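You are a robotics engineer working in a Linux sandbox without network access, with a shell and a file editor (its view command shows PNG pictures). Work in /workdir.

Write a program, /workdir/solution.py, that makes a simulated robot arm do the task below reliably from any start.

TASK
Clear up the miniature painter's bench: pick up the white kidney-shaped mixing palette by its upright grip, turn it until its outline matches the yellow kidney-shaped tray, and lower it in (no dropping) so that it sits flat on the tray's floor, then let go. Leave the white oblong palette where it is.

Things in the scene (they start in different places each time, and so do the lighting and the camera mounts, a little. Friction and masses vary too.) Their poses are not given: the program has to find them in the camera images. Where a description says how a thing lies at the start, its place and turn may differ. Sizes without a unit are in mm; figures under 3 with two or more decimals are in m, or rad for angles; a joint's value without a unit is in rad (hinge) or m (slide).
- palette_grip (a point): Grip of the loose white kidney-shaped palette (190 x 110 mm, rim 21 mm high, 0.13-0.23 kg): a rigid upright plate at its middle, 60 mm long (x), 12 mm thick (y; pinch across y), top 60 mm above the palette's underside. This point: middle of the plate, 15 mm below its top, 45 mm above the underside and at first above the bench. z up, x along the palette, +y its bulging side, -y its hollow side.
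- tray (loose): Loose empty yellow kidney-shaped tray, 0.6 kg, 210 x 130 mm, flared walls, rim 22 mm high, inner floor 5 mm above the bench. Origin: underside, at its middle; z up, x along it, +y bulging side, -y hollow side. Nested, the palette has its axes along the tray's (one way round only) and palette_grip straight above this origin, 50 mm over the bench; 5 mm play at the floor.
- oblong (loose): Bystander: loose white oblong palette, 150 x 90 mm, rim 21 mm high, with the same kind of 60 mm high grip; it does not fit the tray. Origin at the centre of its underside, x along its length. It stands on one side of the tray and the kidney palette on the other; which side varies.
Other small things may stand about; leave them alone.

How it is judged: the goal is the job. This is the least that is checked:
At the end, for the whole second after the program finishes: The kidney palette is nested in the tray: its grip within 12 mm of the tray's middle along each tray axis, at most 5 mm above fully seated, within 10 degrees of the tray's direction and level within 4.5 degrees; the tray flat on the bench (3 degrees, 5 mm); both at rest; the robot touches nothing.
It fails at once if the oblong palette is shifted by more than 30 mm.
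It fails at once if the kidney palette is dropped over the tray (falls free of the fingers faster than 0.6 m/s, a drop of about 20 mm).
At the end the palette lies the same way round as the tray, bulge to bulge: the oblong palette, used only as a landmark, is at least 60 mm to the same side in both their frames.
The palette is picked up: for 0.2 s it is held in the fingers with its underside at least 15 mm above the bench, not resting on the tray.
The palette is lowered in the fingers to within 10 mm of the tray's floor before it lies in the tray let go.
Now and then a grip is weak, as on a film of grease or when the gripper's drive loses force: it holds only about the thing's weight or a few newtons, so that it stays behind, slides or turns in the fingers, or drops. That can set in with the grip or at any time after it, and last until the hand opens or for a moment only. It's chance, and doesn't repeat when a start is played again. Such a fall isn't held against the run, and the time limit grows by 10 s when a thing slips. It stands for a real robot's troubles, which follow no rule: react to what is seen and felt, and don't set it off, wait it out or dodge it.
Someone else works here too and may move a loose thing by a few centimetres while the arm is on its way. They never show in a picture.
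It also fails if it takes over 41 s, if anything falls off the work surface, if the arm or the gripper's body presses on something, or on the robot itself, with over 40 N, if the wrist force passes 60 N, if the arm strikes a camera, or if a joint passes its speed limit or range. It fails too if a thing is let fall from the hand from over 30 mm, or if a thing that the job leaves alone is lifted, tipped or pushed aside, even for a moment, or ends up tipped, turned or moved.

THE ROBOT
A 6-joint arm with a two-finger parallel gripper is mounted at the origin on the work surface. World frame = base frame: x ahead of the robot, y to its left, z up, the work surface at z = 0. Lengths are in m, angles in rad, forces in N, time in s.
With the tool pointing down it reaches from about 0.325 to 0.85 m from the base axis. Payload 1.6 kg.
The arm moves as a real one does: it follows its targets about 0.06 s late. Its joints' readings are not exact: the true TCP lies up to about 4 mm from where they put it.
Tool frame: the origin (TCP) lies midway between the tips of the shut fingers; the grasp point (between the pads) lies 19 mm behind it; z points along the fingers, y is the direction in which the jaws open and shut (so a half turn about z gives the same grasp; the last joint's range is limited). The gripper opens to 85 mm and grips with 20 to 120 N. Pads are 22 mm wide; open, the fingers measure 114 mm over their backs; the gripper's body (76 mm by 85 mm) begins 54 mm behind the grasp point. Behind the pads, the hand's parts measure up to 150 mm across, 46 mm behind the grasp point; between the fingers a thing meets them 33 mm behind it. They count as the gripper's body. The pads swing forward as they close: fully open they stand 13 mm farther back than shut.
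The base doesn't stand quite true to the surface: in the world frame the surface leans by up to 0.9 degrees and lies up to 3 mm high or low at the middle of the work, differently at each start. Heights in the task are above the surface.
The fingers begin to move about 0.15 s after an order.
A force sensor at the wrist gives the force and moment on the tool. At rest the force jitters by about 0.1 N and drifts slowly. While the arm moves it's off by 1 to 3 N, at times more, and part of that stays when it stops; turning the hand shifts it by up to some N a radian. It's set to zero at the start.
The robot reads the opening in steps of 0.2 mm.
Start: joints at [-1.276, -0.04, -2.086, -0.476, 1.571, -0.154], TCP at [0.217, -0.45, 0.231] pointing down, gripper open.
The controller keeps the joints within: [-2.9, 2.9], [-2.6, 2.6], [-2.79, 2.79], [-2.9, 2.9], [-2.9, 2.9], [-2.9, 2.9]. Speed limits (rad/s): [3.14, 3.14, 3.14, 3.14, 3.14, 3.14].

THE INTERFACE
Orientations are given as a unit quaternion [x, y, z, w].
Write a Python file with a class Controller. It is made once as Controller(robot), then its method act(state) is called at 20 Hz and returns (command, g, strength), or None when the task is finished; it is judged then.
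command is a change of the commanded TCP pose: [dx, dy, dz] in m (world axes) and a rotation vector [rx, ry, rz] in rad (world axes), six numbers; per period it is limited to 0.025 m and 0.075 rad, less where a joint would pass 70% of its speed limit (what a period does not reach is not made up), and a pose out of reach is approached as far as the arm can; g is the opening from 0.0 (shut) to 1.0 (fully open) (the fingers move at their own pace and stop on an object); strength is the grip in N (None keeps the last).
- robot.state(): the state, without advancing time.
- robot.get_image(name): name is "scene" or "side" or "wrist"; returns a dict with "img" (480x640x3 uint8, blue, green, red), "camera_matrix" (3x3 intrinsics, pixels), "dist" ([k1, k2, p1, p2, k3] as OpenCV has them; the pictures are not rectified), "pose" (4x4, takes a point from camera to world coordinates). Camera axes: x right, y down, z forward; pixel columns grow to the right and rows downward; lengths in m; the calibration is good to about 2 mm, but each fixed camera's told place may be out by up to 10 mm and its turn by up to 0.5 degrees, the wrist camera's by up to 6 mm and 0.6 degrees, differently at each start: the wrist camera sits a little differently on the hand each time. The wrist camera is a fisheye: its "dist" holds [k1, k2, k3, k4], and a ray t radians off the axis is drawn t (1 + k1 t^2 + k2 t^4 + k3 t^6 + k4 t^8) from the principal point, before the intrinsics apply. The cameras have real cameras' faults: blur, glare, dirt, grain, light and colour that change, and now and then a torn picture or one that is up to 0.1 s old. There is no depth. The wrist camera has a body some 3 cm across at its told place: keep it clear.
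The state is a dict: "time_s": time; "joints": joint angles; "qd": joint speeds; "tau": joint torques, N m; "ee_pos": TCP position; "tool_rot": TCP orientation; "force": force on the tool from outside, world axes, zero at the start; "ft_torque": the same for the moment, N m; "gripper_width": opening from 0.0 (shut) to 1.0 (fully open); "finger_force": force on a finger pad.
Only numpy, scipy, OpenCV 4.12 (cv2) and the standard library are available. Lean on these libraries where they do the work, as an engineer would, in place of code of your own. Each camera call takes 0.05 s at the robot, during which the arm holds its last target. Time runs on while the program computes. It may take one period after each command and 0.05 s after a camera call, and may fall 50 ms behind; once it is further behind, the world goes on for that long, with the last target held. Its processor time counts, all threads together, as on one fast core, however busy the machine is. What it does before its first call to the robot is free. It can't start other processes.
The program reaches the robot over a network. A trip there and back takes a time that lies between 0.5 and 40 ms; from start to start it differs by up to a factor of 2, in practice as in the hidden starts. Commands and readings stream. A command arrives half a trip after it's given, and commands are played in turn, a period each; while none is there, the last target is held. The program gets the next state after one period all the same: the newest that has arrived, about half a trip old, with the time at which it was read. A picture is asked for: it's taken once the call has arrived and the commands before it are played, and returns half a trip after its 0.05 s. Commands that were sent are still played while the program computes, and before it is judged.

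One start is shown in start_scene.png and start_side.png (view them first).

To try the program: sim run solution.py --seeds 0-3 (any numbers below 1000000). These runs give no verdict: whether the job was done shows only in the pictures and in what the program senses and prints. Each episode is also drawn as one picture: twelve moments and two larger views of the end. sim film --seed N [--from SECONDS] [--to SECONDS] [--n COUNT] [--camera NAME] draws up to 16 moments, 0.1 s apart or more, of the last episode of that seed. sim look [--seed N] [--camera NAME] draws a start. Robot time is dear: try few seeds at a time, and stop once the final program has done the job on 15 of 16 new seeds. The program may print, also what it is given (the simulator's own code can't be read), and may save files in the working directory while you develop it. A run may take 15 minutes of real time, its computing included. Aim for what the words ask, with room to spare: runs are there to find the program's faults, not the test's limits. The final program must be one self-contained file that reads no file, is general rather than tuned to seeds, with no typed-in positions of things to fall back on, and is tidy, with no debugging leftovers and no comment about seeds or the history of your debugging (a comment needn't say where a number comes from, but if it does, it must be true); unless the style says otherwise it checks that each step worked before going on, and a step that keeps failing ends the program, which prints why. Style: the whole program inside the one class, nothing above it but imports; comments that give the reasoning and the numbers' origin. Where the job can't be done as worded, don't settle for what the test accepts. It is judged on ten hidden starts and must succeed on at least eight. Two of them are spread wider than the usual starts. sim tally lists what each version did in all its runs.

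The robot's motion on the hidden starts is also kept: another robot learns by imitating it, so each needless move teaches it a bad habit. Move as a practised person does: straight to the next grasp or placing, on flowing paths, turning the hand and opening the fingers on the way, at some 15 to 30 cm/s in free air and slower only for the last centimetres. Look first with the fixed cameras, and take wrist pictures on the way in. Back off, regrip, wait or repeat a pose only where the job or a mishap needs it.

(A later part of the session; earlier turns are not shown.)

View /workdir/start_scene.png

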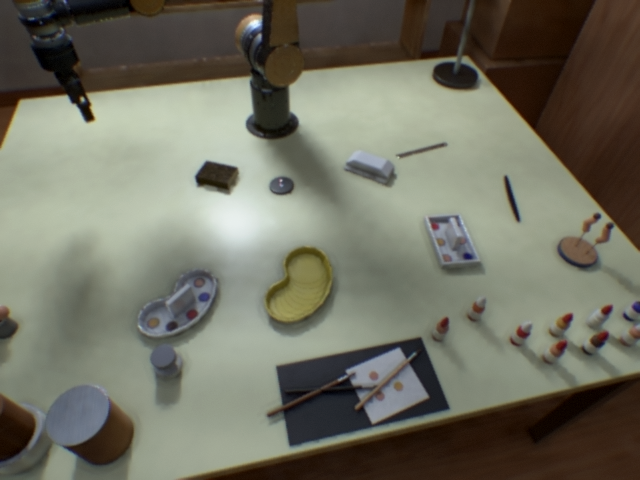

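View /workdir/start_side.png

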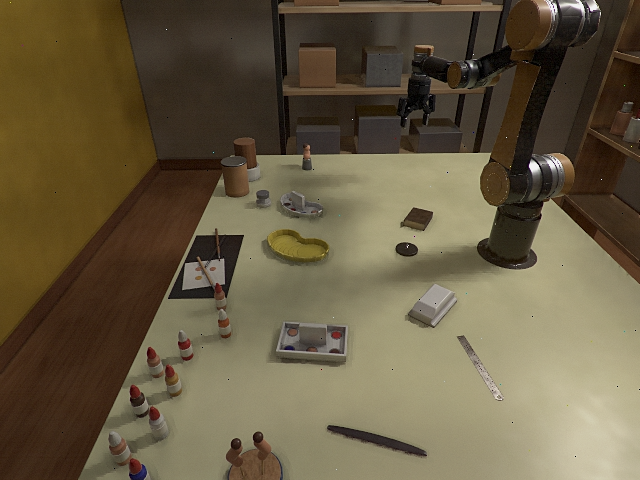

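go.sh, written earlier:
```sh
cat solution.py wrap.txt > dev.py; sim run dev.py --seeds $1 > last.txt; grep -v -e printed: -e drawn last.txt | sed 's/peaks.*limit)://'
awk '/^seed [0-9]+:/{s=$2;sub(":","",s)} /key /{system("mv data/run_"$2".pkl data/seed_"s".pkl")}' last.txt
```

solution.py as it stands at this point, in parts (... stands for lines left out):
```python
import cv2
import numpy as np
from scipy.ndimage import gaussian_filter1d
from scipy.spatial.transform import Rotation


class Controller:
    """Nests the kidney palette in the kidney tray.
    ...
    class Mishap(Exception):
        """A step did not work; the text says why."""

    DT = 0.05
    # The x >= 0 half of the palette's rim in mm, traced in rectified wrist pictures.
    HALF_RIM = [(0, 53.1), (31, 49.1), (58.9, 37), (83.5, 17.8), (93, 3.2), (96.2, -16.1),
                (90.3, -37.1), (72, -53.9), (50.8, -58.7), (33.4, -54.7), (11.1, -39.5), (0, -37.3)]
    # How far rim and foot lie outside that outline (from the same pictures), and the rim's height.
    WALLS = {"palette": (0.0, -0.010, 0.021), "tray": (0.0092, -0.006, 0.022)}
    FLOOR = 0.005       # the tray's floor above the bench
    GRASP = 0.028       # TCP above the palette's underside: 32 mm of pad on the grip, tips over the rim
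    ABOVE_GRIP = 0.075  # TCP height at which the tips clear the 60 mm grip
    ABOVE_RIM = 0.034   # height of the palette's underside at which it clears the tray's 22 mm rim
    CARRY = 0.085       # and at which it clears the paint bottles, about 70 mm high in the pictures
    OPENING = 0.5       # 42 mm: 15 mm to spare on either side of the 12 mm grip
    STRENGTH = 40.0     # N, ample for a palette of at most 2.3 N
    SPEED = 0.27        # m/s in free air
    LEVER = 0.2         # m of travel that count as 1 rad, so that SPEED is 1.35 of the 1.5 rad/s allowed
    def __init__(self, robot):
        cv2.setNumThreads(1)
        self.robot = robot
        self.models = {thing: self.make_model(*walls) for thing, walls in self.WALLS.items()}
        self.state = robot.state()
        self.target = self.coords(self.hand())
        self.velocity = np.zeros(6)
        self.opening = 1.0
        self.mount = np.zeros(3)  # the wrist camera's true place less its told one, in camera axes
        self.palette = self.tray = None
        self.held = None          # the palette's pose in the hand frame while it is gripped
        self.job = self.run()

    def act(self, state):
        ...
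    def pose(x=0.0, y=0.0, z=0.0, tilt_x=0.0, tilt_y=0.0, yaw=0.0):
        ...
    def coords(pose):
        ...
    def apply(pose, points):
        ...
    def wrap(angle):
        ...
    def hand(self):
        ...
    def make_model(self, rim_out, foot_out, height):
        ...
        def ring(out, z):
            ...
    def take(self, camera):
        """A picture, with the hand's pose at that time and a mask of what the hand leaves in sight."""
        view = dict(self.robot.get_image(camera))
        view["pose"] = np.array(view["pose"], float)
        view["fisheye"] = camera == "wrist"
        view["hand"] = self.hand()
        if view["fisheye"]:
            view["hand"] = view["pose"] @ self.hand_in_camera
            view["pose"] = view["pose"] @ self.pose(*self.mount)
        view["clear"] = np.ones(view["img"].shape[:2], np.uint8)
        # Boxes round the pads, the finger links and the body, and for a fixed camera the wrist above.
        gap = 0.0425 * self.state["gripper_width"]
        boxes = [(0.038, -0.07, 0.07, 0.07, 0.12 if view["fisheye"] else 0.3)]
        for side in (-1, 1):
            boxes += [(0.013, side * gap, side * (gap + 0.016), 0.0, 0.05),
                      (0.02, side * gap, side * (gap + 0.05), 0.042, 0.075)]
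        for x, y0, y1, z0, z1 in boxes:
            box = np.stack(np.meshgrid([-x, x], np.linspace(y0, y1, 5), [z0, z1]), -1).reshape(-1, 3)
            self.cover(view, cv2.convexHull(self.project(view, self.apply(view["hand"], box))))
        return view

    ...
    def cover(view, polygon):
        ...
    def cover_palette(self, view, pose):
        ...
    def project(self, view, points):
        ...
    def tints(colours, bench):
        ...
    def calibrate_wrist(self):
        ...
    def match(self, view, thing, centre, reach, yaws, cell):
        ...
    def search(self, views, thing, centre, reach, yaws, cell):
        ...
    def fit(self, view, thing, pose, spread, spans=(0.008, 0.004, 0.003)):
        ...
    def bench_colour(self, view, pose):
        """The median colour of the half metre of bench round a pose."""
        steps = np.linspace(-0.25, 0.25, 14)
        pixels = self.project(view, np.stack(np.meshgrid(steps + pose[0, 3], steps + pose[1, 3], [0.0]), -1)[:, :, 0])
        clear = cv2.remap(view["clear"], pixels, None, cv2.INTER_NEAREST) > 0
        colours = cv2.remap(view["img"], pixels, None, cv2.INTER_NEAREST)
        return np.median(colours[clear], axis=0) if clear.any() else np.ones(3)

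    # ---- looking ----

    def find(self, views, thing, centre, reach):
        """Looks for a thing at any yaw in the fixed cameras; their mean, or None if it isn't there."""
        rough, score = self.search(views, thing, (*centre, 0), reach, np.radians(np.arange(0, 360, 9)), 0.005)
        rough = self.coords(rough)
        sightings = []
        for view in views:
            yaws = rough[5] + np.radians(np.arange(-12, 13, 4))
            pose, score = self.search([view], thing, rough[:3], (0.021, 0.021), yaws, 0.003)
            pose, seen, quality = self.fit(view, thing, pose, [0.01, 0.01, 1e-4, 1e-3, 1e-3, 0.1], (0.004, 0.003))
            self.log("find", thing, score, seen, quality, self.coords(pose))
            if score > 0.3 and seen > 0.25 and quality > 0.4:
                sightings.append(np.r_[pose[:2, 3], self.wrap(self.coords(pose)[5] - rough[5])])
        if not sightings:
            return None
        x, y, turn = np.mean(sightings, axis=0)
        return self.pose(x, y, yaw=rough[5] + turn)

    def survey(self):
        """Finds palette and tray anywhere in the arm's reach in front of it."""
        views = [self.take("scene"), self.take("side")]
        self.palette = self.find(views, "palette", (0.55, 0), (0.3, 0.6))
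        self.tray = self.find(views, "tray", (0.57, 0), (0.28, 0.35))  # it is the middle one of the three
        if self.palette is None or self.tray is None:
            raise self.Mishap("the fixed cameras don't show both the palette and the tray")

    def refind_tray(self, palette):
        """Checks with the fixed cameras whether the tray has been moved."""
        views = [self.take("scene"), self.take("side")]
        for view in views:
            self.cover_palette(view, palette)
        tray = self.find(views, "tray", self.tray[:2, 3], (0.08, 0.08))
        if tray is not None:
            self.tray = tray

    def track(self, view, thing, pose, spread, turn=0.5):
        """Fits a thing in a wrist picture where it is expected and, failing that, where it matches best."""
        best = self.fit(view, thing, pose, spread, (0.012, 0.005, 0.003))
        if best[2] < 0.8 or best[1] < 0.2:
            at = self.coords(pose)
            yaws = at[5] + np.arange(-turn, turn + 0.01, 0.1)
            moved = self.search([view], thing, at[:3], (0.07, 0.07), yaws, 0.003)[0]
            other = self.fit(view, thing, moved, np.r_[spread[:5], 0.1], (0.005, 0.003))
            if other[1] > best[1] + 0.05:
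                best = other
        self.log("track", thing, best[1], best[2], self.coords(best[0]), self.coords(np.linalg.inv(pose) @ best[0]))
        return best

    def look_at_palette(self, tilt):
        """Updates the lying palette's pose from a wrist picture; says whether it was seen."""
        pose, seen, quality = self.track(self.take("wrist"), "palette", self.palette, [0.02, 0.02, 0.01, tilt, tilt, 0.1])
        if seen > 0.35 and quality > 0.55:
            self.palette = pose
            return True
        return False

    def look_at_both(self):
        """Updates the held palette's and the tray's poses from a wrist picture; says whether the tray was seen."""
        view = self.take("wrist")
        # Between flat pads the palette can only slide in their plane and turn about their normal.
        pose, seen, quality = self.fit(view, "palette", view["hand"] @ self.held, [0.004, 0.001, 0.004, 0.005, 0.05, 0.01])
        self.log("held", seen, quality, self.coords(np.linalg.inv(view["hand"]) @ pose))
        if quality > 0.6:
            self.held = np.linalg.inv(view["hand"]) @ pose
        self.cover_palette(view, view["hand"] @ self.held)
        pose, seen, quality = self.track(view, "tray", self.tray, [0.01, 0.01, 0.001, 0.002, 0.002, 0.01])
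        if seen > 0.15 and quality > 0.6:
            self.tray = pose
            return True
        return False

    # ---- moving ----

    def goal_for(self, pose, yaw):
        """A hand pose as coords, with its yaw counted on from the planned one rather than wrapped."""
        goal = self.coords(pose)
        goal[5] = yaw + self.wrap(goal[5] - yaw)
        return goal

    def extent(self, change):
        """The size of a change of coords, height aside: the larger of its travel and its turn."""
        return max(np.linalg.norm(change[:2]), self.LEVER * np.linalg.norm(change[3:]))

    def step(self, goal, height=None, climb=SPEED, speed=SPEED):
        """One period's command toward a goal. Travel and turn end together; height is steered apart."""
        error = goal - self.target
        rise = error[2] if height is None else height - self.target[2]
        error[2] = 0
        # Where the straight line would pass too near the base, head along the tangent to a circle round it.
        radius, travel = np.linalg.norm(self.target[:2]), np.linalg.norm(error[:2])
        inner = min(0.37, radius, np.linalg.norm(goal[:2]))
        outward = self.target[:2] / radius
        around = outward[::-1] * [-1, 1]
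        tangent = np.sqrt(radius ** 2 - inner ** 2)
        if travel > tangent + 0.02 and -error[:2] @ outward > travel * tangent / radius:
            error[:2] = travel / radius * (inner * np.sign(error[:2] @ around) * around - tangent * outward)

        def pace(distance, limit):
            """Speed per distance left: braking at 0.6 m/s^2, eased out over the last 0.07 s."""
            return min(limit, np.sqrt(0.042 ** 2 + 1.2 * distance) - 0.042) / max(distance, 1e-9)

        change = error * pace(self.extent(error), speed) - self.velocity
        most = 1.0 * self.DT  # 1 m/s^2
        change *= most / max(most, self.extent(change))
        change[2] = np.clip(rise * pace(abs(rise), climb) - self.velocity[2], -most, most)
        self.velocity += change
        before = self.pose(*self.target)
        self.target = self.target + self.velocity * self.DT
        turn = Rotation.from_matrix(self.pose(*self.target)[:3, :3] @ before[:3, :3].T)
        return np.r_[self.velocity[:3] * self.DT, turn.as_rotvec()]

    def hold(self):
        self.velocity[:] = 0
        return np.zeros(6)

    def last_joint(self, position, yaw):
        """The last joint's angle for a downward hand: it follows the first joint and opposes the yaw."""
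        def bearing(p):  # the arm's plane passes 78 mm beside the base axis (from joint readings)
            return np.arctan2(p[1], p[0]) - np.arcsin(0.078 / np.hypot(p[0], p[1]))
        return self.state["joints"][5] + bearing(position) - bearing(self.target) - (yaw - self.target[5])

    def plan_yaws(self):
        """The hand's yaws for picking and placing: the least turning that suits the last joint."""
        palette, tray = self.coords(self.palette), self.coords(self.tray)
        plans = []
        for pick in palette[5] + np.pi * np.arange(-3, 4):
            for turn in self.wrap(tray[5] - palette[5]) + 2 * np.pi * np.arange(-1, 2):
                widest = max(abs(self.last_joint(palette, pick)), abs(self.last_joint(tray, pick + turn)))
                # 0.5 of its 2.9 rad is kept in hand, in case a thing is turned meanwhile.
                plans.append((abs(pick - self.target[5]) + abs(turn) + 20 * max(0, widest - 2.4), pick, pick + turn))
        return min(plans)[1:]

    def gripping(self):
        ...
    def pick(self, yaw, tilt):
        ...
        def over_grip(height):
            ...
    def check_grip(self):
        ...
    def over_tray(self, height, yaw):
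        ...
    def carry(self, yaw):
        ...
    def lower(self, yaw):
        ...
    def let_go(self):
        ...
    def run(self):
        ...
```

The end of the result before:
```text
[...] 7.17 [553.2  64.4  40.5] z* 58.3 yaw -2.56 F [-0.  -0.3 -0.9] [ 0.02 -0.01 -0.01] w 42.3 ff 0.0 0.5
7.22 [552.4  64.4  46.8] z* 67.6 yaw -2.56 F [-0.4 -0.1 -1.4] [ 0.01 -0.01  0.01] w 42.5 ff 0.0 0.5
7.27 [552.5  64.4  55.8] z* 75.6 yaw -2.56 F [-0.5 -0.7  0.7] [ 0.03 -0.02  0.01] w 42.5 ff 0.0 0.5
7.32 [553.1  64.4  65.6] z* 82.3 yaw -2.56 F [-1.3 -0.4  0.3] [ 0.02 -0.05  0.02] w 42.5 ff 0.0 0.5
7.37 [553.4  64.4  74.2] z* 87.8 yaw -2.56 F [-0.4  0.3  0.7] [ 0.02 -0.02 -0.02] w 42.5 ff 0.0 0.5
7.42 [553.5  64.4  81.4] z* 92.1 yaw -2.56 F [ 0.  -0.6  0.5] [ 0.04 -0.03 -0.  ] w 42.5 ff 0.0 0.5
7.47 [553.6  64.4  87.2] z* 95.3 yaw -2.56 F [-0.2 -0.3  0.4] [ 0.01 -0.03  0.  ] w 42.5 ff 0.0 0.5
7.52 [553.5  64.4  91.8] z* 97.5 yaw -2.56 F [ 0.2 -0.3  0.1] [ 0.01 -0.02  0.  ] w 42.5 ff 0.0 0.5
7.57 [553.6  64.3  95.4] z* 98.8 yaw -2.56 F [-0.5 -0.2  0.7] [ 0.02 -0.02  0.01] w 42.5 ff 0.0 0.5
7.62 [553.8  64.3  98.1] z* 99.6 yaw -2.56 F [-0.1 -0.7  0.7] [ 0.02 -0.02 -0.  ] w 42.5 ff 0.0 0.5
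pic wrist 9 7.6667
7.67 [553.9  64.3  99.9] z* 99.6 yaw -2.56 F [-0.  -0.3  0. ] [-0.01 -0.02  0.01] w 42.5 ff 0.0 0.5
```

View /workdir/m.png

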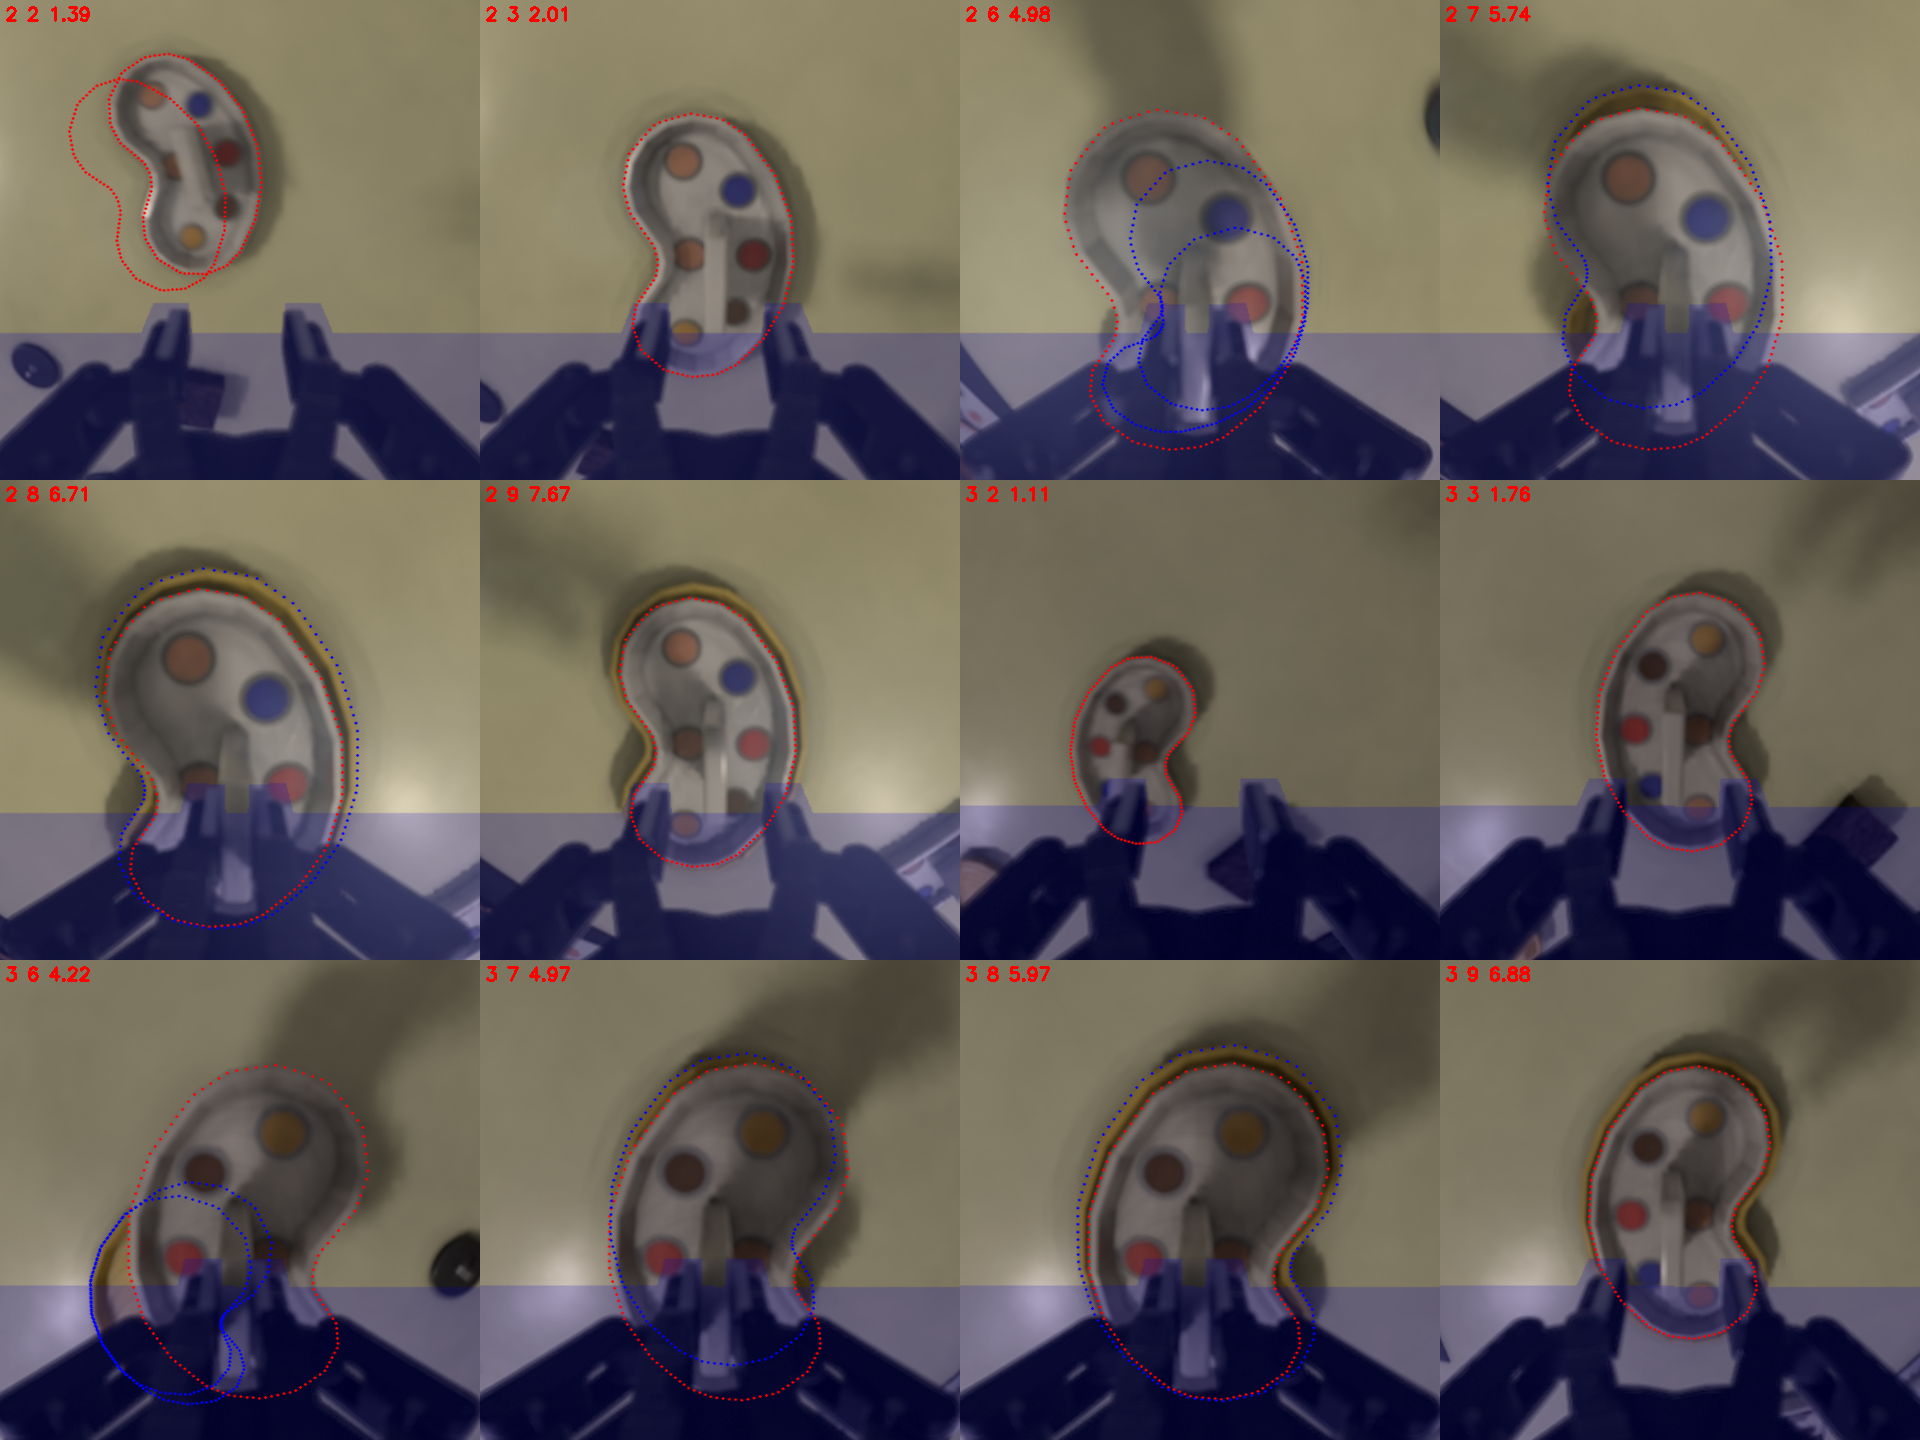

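```bash
cd /workdir; python3 - <<'E'
s=open('solution.py').read()
def rep(a,b):
    global s
    assert s.count(a)==1,a
    s=s.replace(a,b)
rep('"tray": (0.0092,','"tray": (0.0086,')
rep("boxes = [(0.038, -0.07, 0.07, 0.07, 0.12 if view[\"fisheye\"] else 0.3)]","boxes = [(0.02, -0.07, 0.07, 0.07, 0.12), (0.038, -0.045, 0.045, 0.095, 0.12 if view[\"fisheye\"] else 0.3)]")
rep("        self.palette = self.tray = None\n","        self.hand_in_camera = None\n        self.palette = None       # where the palette last lay\n        self.tray = None\n")
rep("    LEVER =","    WRIST_RANGE = 2.85  # rad, just inside the last joint's 2.9\n    LEVER =")
moving=s[s.index("    # ---- moving ----"):s.index("    def plan_yaws")]
s=s[:s.index("    # ---- looking ----")]+'''    # ---- looking ----

    def find(self, views, thing, centre, reach, yaws, least):
        """A thing's pose from the fixed cameras, or None if nothing there scores at least that much."""
        rough, score = self.search(views, thing, (*centre, 0), reach, yaws, 0.005)
        if score < least:
            return None
        rough = self.coords(rough)
        weights, total = np.zeros((3, 3)), np.zeros(3)
        for view in views:
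            pose = self.search([view], thing, rough[:3], (0.021, 0.021), rough[5] + np.linspace(-0.2, 0.2, 7), 0.003)[0]
            pose, seen, quality = self.fit(view, thing, pose, [0.01, 0.01, 1e-4, 1e-3, 1e-3, 0.1], (0.004, 0.003, 0.003))
            if seen > 0.2 and quality > 0.4:
                # A camera places a thing well across its line of sight, and the better the nearer it is.
                ray = pose[:3, 3] - view["pose"][:3, 3]
                weight = np.eye(3)
                weight[:2, :2] -= np.outer(ray[:2], ray[:2]) / (ray @ ray)
                weight *= seen / np.linalg.norm(ray)
                weights += weight
                total += weight @ np.r_[pose[:2, 3], self.wrap(self.coords(pose)[5] - rough[5])]
        if not weights.any():
            return None
        x, y, turn = np.linalg.solve(weights, total)
        return self.pose(x, y, yaw=rough[5] + turn)

    def survey(self):
        """Finds palette and tray anywhere within the arm's reach in front of it."""
        views = [self.take("scene"), self.take("side")]
        yaws = np.radians(np.arange(0, 360, 9))
        palette = self.find(views, "palette", (0.55, 0), (0.3, 0.6), yaws, 0.38)
        if palette is None:
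            raise self.Mishap("the fixed cameras don't show the kidney palette")
        for view in views:
            self.cover_palette(view, palette)
        tray = self.find(views, "tray", (0.57, 0), (0.28, 0.35), yaws, 0.3)  # the middle one of the three things
        if tray is None:
            raise self.Mishap("the fixed cameras don't show the tray")
        self.palette, self.tray = palette, tray

    def refind_tray(self, palette):
        """Finds the tray anew in the fixed cameras, in case it was moved; the palette may hide half of it."""
        views = [self.take("scene"), self.take("side")]
        for view in views:
            self.cover_palette(view, palette)
        was = self.coords(self.tray)
        tray = self.find(views, "tray", was[:2], (0.08, 0.08), was[5] + np.linspace(-0.75, 0.75, 11), 0.2)
        if tray is not None:
            self.tray = self.pose(z=was[2]) @ tray

    def fit_lying(self, view, pose, leans=((0, 0),)):
        """Fits the lying palette from some trial leans. A tilt under 3 degrees is noise: it then lies flat."""
        spread = np.array([0.02, 0.02, 0.01, 0.2, 0.2, 0.1])
        starts = [pose @ self.pose(tilt_x=x, tilt_y=y) for x, y in leans]
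        fits = [self.fit(view, "palette", start, spread) for start in starts]
        best = max(fits, key=lambda fit: fit[1])
        at = self.coords(best[0])
        spread[3:5] = 1e-3
        flat = self.fit(view, "palette", self.pose(*at[:3], yaw=at[5]), spread, (0.004, 0.003))
        return best if np.hypot(at[3], at[4]) > 0.05 and best[1] > flat[1] + 0.03 else flat

    def look_at_palette(self, reach=0.06, turn=0.5, leans=((0, 0),)):
        """Updates the lying palette's pose from a wrist picture; says whether it was seen."""
        view = self.take("wrist")
        at = self.coords(self.palette)
        yaws = at[5] + np.arange(-turn, turn + 0.01, 0.1)
        found = self.coords(self.search([view], "palette", at[:3], (reach, reach), yaws, 0.003)[0])
        pose, seen, quality = self.fit_lying(view, self.pose(*found[:3], *at[3:5], found[5]), leans)
        if seen < 0.3 or quality < 0.55:
            return False
        self.palette = pose
        return True

    def look_at_held(self, view):
        """Updates how the palette hangs in the fingers, and masks it in the view."""
        # Between flat pads it can only slide in their plane and swing about their normal.
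        spread = np.array([0.004, 0.001, 0.004, 0.002, 0.002, 0.01])
        pose, _, quality = self.fit(view, "palette", view["hand"] @ self.held, spread)
        if quality < 0.7:
            spread[[0, 2, 4]] = 0.01, 0.01, 0.2
            to_beat = quality + 0.15
            for sag, swing in ((0, 0), (0.015, 0), (0.008, 0.2), (0.008, -0.2), (0.008, 0.4), (0.008, -0.4)):
                slip = self.pose(z=0.015, tilt_y=swing) @ self.pose(z=-0.015 - sag)  # about the middle of the contact
                slipped, _, share = self.fit(view, "palette", view["hand"] @ slip @ self.held, spread)
                if share > max(quality, to_beat):
                    pose, quality = slipped, share
                if share > 0.7:
                    break
        if quality > 0.5:
            self.held = np.linalg.inv(view["hand"]) @ pose
        self.cover_palette(view, view["hand"] @ self.held)

    def look_at_tray(self, view, close):
        """Updates the tray's pose from a wrist view; says whether it was seen.

        From close above, the palette hides all but one rounded end. That shows the tray's place but
        not its turn, so the fixed cameras are asked if it isn't where it was.
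        """
        spread = [0.01, 0.01, 0.001, 0.001, 0.001, 0.01]
        pose, seen, quality = self.fit(view, "tray", self.tray, spread, (0.012, 0.005, 0.003))
        if seen < 0.15 or quality < 0.75 or np.linalg.norm(pose[:2, 3] - self.tray[:2, 3]) > 0.014:
            if close:
                self.refind_tray(view["hand"] @ self.held)
            else:
                spread[5] = 0.1
            at = self.coords(self.tray)
            reach, turns = (0.024, np.zeros(1)) if close else (0.06, np.linspace(-0.5, 0.5, 11))
            pose = self.search([view], "tray", at[:3], (reach, reach), at[5] + turns, 0.003)[0]
            pose, seen, quality = self.fit(view, "tray", pose, spread, (0.005, 0.003))
            if seen < (0.15 if close else 0.35) or quality < 0.6:
                return False
        self.tray = pose
        return True

    def nested(self, palette):
        """Whether a palette pose is seated in the tray: its 5 mm of play, plus the pictures' errors.

        Caught on the rim, it would be 17 mm high or well aslant.
        """
        x, y, z, tilt_x, tilt_y, yaw = self.coords(np.linalg.inv(self.tray) @ palette)
        return np.hypot(x, y) < 0.008 and z < self.FLOOR + 0.008 and np.hypot(tilt_x, tilt_y) < 0.07 and abs(yaw) < 0.1

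'''+moving+'''    def yaws_for(self, thing, first, spacing):
        """Pairs of a hand yaw over a thing, spaced from the first, and how far it winds the last joint."""
        first = self.target[5] + self.wrap(first - self.target[5])
        return [(yaw, abs(self.last_joint(thing[:3, 3], yaw))) for yaw in first + spacing * np.arange(-2, 3)]

    def pick_yaw(self, limit):
        """Of the two ways to grip, the one with the least turning that keeps the last joint within a limit."""
        palette, tray = self.coords(self.palette)[5], self.coords(self.tray)[5]
        plans = [(wound > limit, wound_later > limit, abs(pick - self.target[5]) + abs(place - pick), pick)
                 for pick, wound in self.yaws_for(self.palette, palette, np.pi)
                 for place, wound_later in self.yaws_for(self.tray, pick + tray - palette, 2 * np.pi)]
        return min(plans)[-1]

    def place_yaw(self):
        """The nearest hand yaw that matches the held palette to the tray, or None if the joint can't."""
        options = self.yaws_for(self.tray, self.over_tray(0, 0)[5], 2 * np.pi)
        return min((yaw for yaw, wound in options if wound <= self.WRIST_RANGE),
                   key=lambda yaw: abs(yaw - self.target[5]), default=None)

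    def over_grip(self, height, yaw):
        """The hand's coords at a height on the lying palette's axis, whichever way round is nearer yaw."""
        flip = np.pi * round((yaw - self.coords(self.palette)[5]) / np.pi)
        return self.goal_for(self.palette @ self.pose(z=height, yaw=flip), yaw)

    def over_tray(self, height, yaw):
        """The hand's coords that put the held palette's underside at a height over the tray's origin."""
        return self.goal_for(self.tray @ self.pose(z=height) @ np.linalg.inv(self.held), yaw)

    def swing(self, start, goal):
        """One period of the palette's arc: up from the start, across, and down to a goal at ABOVE_RIM."""
        self.check_grip()
        if self.state["force"][2] > 25 and self.velocity[2] <= 0 < self.extent(self.target - start):
            raise self.Mishap("the palette bumped into something")
        # A hop within the tray's own outline has no clutter to clear.
        arch = np.clip((self.extent(goal - start) - 0.04) / 0.04, 0, 1) * min(1, self.extent(goal - self.target) / 0.05)
        height = goal[2] + (self.CARRY - self.ABOVE_RIM) * arch
        # Travel sets in as the underside passes the height of the tray's rim, and builds up with the climb.
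        lowest = goal[2] - 0.008
        share = np.clip((self.target[2] - lowest) / (0.8 * (height - lowest)), 0, 1)
        return self.step(goal, height, speed=self.SPEED * share)

    def gripping(self):
        return 0.008 < 0.085 * self.state["gripper_width"] < 0.015  # the grip is 12 mm thick

    def firm(self):
        return self.gripping() and self.state["finger_force"] > self.STRENGTH / 2

    def check_grip(self):
        if self.state["gripper_width"] < 0.006 / 0.085:
            raise self.Mishap("the palette slipped out of the fingers")

    # ---- the job ----

    def approach(self):
        """Arcs down to just above the grip, looking twice on the way. Returns the hand's yaw there."""
        yaw = self.pick_yaw(self.WRIST_RANGE - 0.1)  # the fixed cameras' yaws are a few degrees out
        self.opening = self.OPENING
        start = self.target[2]
        whole = max(self.extent(self.over_grip(self.ABOVE_GRIP, yaw) - self.target), 0.1)
        glanced, looks = whole < 0.15, 0
        while True:
            goal = self.over_grip(self.ABOVE_GRIP, yaw)
            left = self.extent(goal - self.target)
            yield self.step(goal, goal[2] + max(start - goal[2], 0.02) * min(1, left / whole) ** 0.5)
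            if not glanced and left < 0.08:
                glanced = True
                self.look_at_palette()
                yaw = self.pick_yaw(self.WRIST_RANGE)
            elif left < 0.004 and self.target[2] < goal[2] + 0.025:
                # The hand now moves along the line of sight, so a late picture does little harm.
                if self.look_at_palette():
                    yaw = self.pick_yaw(self.WRIST_RANGE)
                    if self.extent(self.over_grip(self.ABOVE_GRIP, yaw) - goal) < 0.015:
                        return yaw
                looks += 1
                if looks == 4:
                    raise self.Mishap("the palette isn't under the hand")

    def grasp(self, yaw):
        """Slides the open fingers down astride the grip and closes them."""
        rest = self.state["force"][2]
        top, bottom = self.over_grip(self.ABOVE_GRIP, yaw), self.over_grip(self.GRASP, yaw)
        while self.target[2] > bottom[2] + 0.003:
            if self.state["force"][2] - rest > 8:
                raise self.Mishap("the fingers met something on the way down to the grip")
            goal = bottom + (top - bottom) * np.clip((self.target[2] - 0.01 - bottom[2]) / (top[2] - bottom[2]), 0, 1)
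            lined_up = self.extent(goal - self.target) < 0.008 or self.target[2] < top[2] - 0.005
            yield self.step(goal, bottom[2] if lined_up else top[2], climb=0.11)
        self.opening = 0.0
        for _ in range(3):  # the fingers' delay covers the last millimetres
            yield self.step(bottom)
        # While they close there is time for the fixed cameras.
        self.refind_tray(self.palette)
        for _ in range(12):
            yield self.hold()
            if self.firm():
                break
        else:
            raise self.Mishap("the fingers didn't close firmly on the grip")
        # The pads centre the grip and square it up.
        x, _, z, _, _, turn = self.coords(np.linalg.inv(self.hand()) @ self.palette)
        self.held = self.pose(x, 0, z, yaw=np.pi * round(turn / np.pi))

    def carry(self, yaw):
        """Swings the palette to just above the tray's rim, looking on the way and on arrival."""
        start = self.target.copy()
        glanced, looks = self.extent(self.over_tray(self.ABOVE_RIM, yaw) - start) < 0.15, 0
        while True:
            goal = self.over_tray(self.ABOVE_RIM, yaw)
            if abs(self.last_joint(goal, goal[5])) > 2.9 and self.extent(self.velocity) < 0.05:
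                raise self.Mishap("the tray is now turned beyond the last joint's range")
            yield self.swing(start, goal)
            if not glanced and np.linalg.norm((goal - self.target)[:2]) < 0.16 and self.target[2] > goal[2] + 0.03:
                glanced = True  # from here the tray shows beside the palette
                view = self.take("wrist")
                self.look_at_held(view)
                self.look_at_tray(view, close=False)
            elif self.extent(goal - self.target) < 0.002 and abs(self.target[2] - goal[2]) < 0.008:
                view = self.take("wrist")
                self.look_at_held(view)
                seen = self.look_at_tray(view, close=True)
                looks += 1
                # If the wrist camera can't make the tray out, the fixed ones will do for its flared mouth.
                if looks == 3 or seen and self.extent(self.over_tray(self.ABOVE_RIM, yaw) - goal) < 0.014:
                    return
                start = self.target.copy()

    def touch_down(self, goal):
        """Lowers the palette until the wrist feels it bear, at most 12 mm beyond the goal's height."""
        forces = []
        while True:
            self.check_grip()
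            above = self.target[2] - goal[2]
            forces.append(self.state["force"][2])
            if forces[-1] - np.median(forces) > 4 or above < -0.012:  # 4 N: more than the sensor's 3 N error
                break
            # It must be lined up before the tray's walls close in; the last centimetre goes at 2 cm/s.
            lined_up = self.extent(goal - self.target) < max(0.003, 0.5 * above)
            yield self.step(goal, goal[2] - 0.015, climb=np.clip(5 * (above - 0.005), 0.02, 0.08) if lined_up else 0.01)
        yield self.hold()

    def place(self, yaw):
        """Seats the palette in the tray, lifting it to try again if it catches."""
        for _ in range(3):
            yield from self.carry(yaw)
            yield from self.touch_down(self.over_tray(self.FLOOR, yaw))
            view = self.take("wrist")
            self.look_at_held(view)
            self.look_at_tray(view, close=True)
            if self.nested(view["hand"] @ self.held):
                return
        raise self.Mishap("the palette won't seat in the tray")

    def put_back(self, goal):
        """Sets the held palette down again, with the hand at the goal."""
        start, above = self.target.copy(), goal + [0, 0, self.ABOVE_RIM, 0, 0, 0]
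        while self.extent(above - self.target) > 0.002 or self.target[2] > above[2] + 0.008:
            yield self.swing(start, above)
        yield from self.touch_down(goal)

    def let_go(self, height):
        """Opens the fingers and, once they are off the grip, draws them up to a height."""
        self.opening = self.OPENING
        if self.held is not None:
            self.palette, self.held = self.hand() @ self.held, None
        goal = self.target + self.velocity * self.extent(self.velocity) / 1.2  # where it can brake to
        goal[2] = self.target[2]
        for _ in range(20):
            if self.state["gripper_width"] > 0.25 or self.state["gripper_width"] < 0.07:
                break
            yield self.step(goal)
        axis = self.pose(*goal)[:3, 2]
        goal[:3] += axis * max(0, height - goal[2]) / axis[2]
        while abs(goal[2] - self.target[2]) > 0.001 or self.extent(goal - self.target) > 0.001:
            yield self.step(goal)

    def check_result(self):
        """Looks whether the palette has stayed seated; a second picture rules out a faulty first."""
        for _ in range(2):
            view = self.take("wrist")
            pose, _, quality = self.fit_lying(view, self.palette)
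            self.cover_palette(view, pose)
            tray, seen, _ = self.fit(view, "tray", self.tray, [0.01, 0.01, 0.004, 0.001, 0.001, 0.02])
            if seen > 0.25:
                self.tray = tray
            if quality > 0.4 and self.nested(pose):
                return
        raise self.Mishap("the palette doesn't lie nested after letting go")

    def find_again(self):
        """Finds the palette after a mishap. It may have fallen, and may lean on the tray's rim."""
        if self.palette is not None:
            x, y, _, _, _, yaw = self.coords(self.palette)
            self.palette = self.pose(x, y, self.tray[2, 3] + 0.008, yaw=yaw)
            if self.look_at_palette(0.12, 1.2, ((0, 0), (0.25, 0), (-0.25, 0), (0, 0.15), (0, -0.15))):
                return
        self.survey()

    def run(self):
        self.calibrate_wrist()
        for _ in range(5):
            try:
                self.find_again()
                yaw = yield from self.approach()
                if np.linalg.norm(self.palette[:2, 3] - self.tray[:2, 3]) > 0.2:
                    self.tray[2, 3] = self.palette[2, 3]  # clear of the tray, the palette shows the bench's height
                yield from self.grasp(yaw)
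                picked_at = self.target.copy()
                yaw = self.place_yaw()
                if yaw is not None:
                    yield from self.place(yaw)
                    yield from self.let_go(0.095)
                    self.check_result()
                    return
                # A half turn from the middle of the last joint's range is out of reach either way. Turned
                # 0.7 rad from that middle and set down, the palette can be gripped the other way round.
                joint = self.state["joints"][5]
                picked_at[5] += joint - np.copysign(0.7, joint)
                yield from self.put_back(picked_at)
                yield from self.let_go(0.095)
            except self.Mishap as mishap:
                print(f"{self.state['time_s']:.1f} s: {mishap}")
                if self.held is not None and self.gripping():
                    with suppress(self.Mishap):
                        yield from self.put_back(picked_at)
                yield from self.let_go(0.13)  # high enough to see the whole palette past the fingers
        print("Giving up: five tries did not get the palette into the tray.")
'''
rep("import cv2\n","from contextlib import suppress\n\nimport cv2\n")
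open('solution.py','w').write(s)
E
bash go.sh 4-9; python3 show.py i 4,5,6
```

View /workdir/m.png

```text
seed 4: ran (8.84 s, 0.25 s of it while the program computed)
   {'wrist_N': 8.71, 'joint_speed': 0.44}
    key 725937308
    end [ 1.0294 -1.7754  7.0975 -0.0555 -0.4075 -0.4221]
seed 5: ran (12.25 s, 0.25 s of it while the program computed)
   {'wrist_N': 9.44, 'joint_speed': 0.31}
    key 687449432
    end [-0.0553 -0.448   7.5581 -0.0853 -0.4592 -0.4499]
seed 6: ran (10.13 s, 0.24 s of it while the program computed)
   {'wrist_N': 12.95, 'joint_speed': 0.5}
    key 957850128
    end [ 2.6818  0.1225  7.1302  0.0895 -0.6478 -0.6064]
seed 7: ran (9.65 s, 0.22 s of it while the program computed)
   {'wrist_N': 7.2, 'joint_speed': 0.51}
    key 448298391
    end [0.0581 1.9739 7.9455 0.2554 0.4046 0.2793]
seed 8: ran (10.69 s, 0.25 s of it while the program computed)
   {'wrist_N': 11.41, 'joint_speed': 0.24}; upsets: ['palette was moved 16 mm at 3.2 s']
    key 855693186
    end [ 0.5314  2.8123  7.2156  0.2151 -0.3129  0.4383]
seed 9: ran (10.89 s, 0.21 s of it while the program computed)
   {'wrist_N': 6.75, 'joint_speed': 0.54}; upsets: ['palette was moved 22 mm at 3.6 s']
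    key 472264277
    end [ 0.7267 -0.3989  7.4731 -0.0763 -0.3293 -0.1649]
6 run
seed 4
seed 5
seed 6
```

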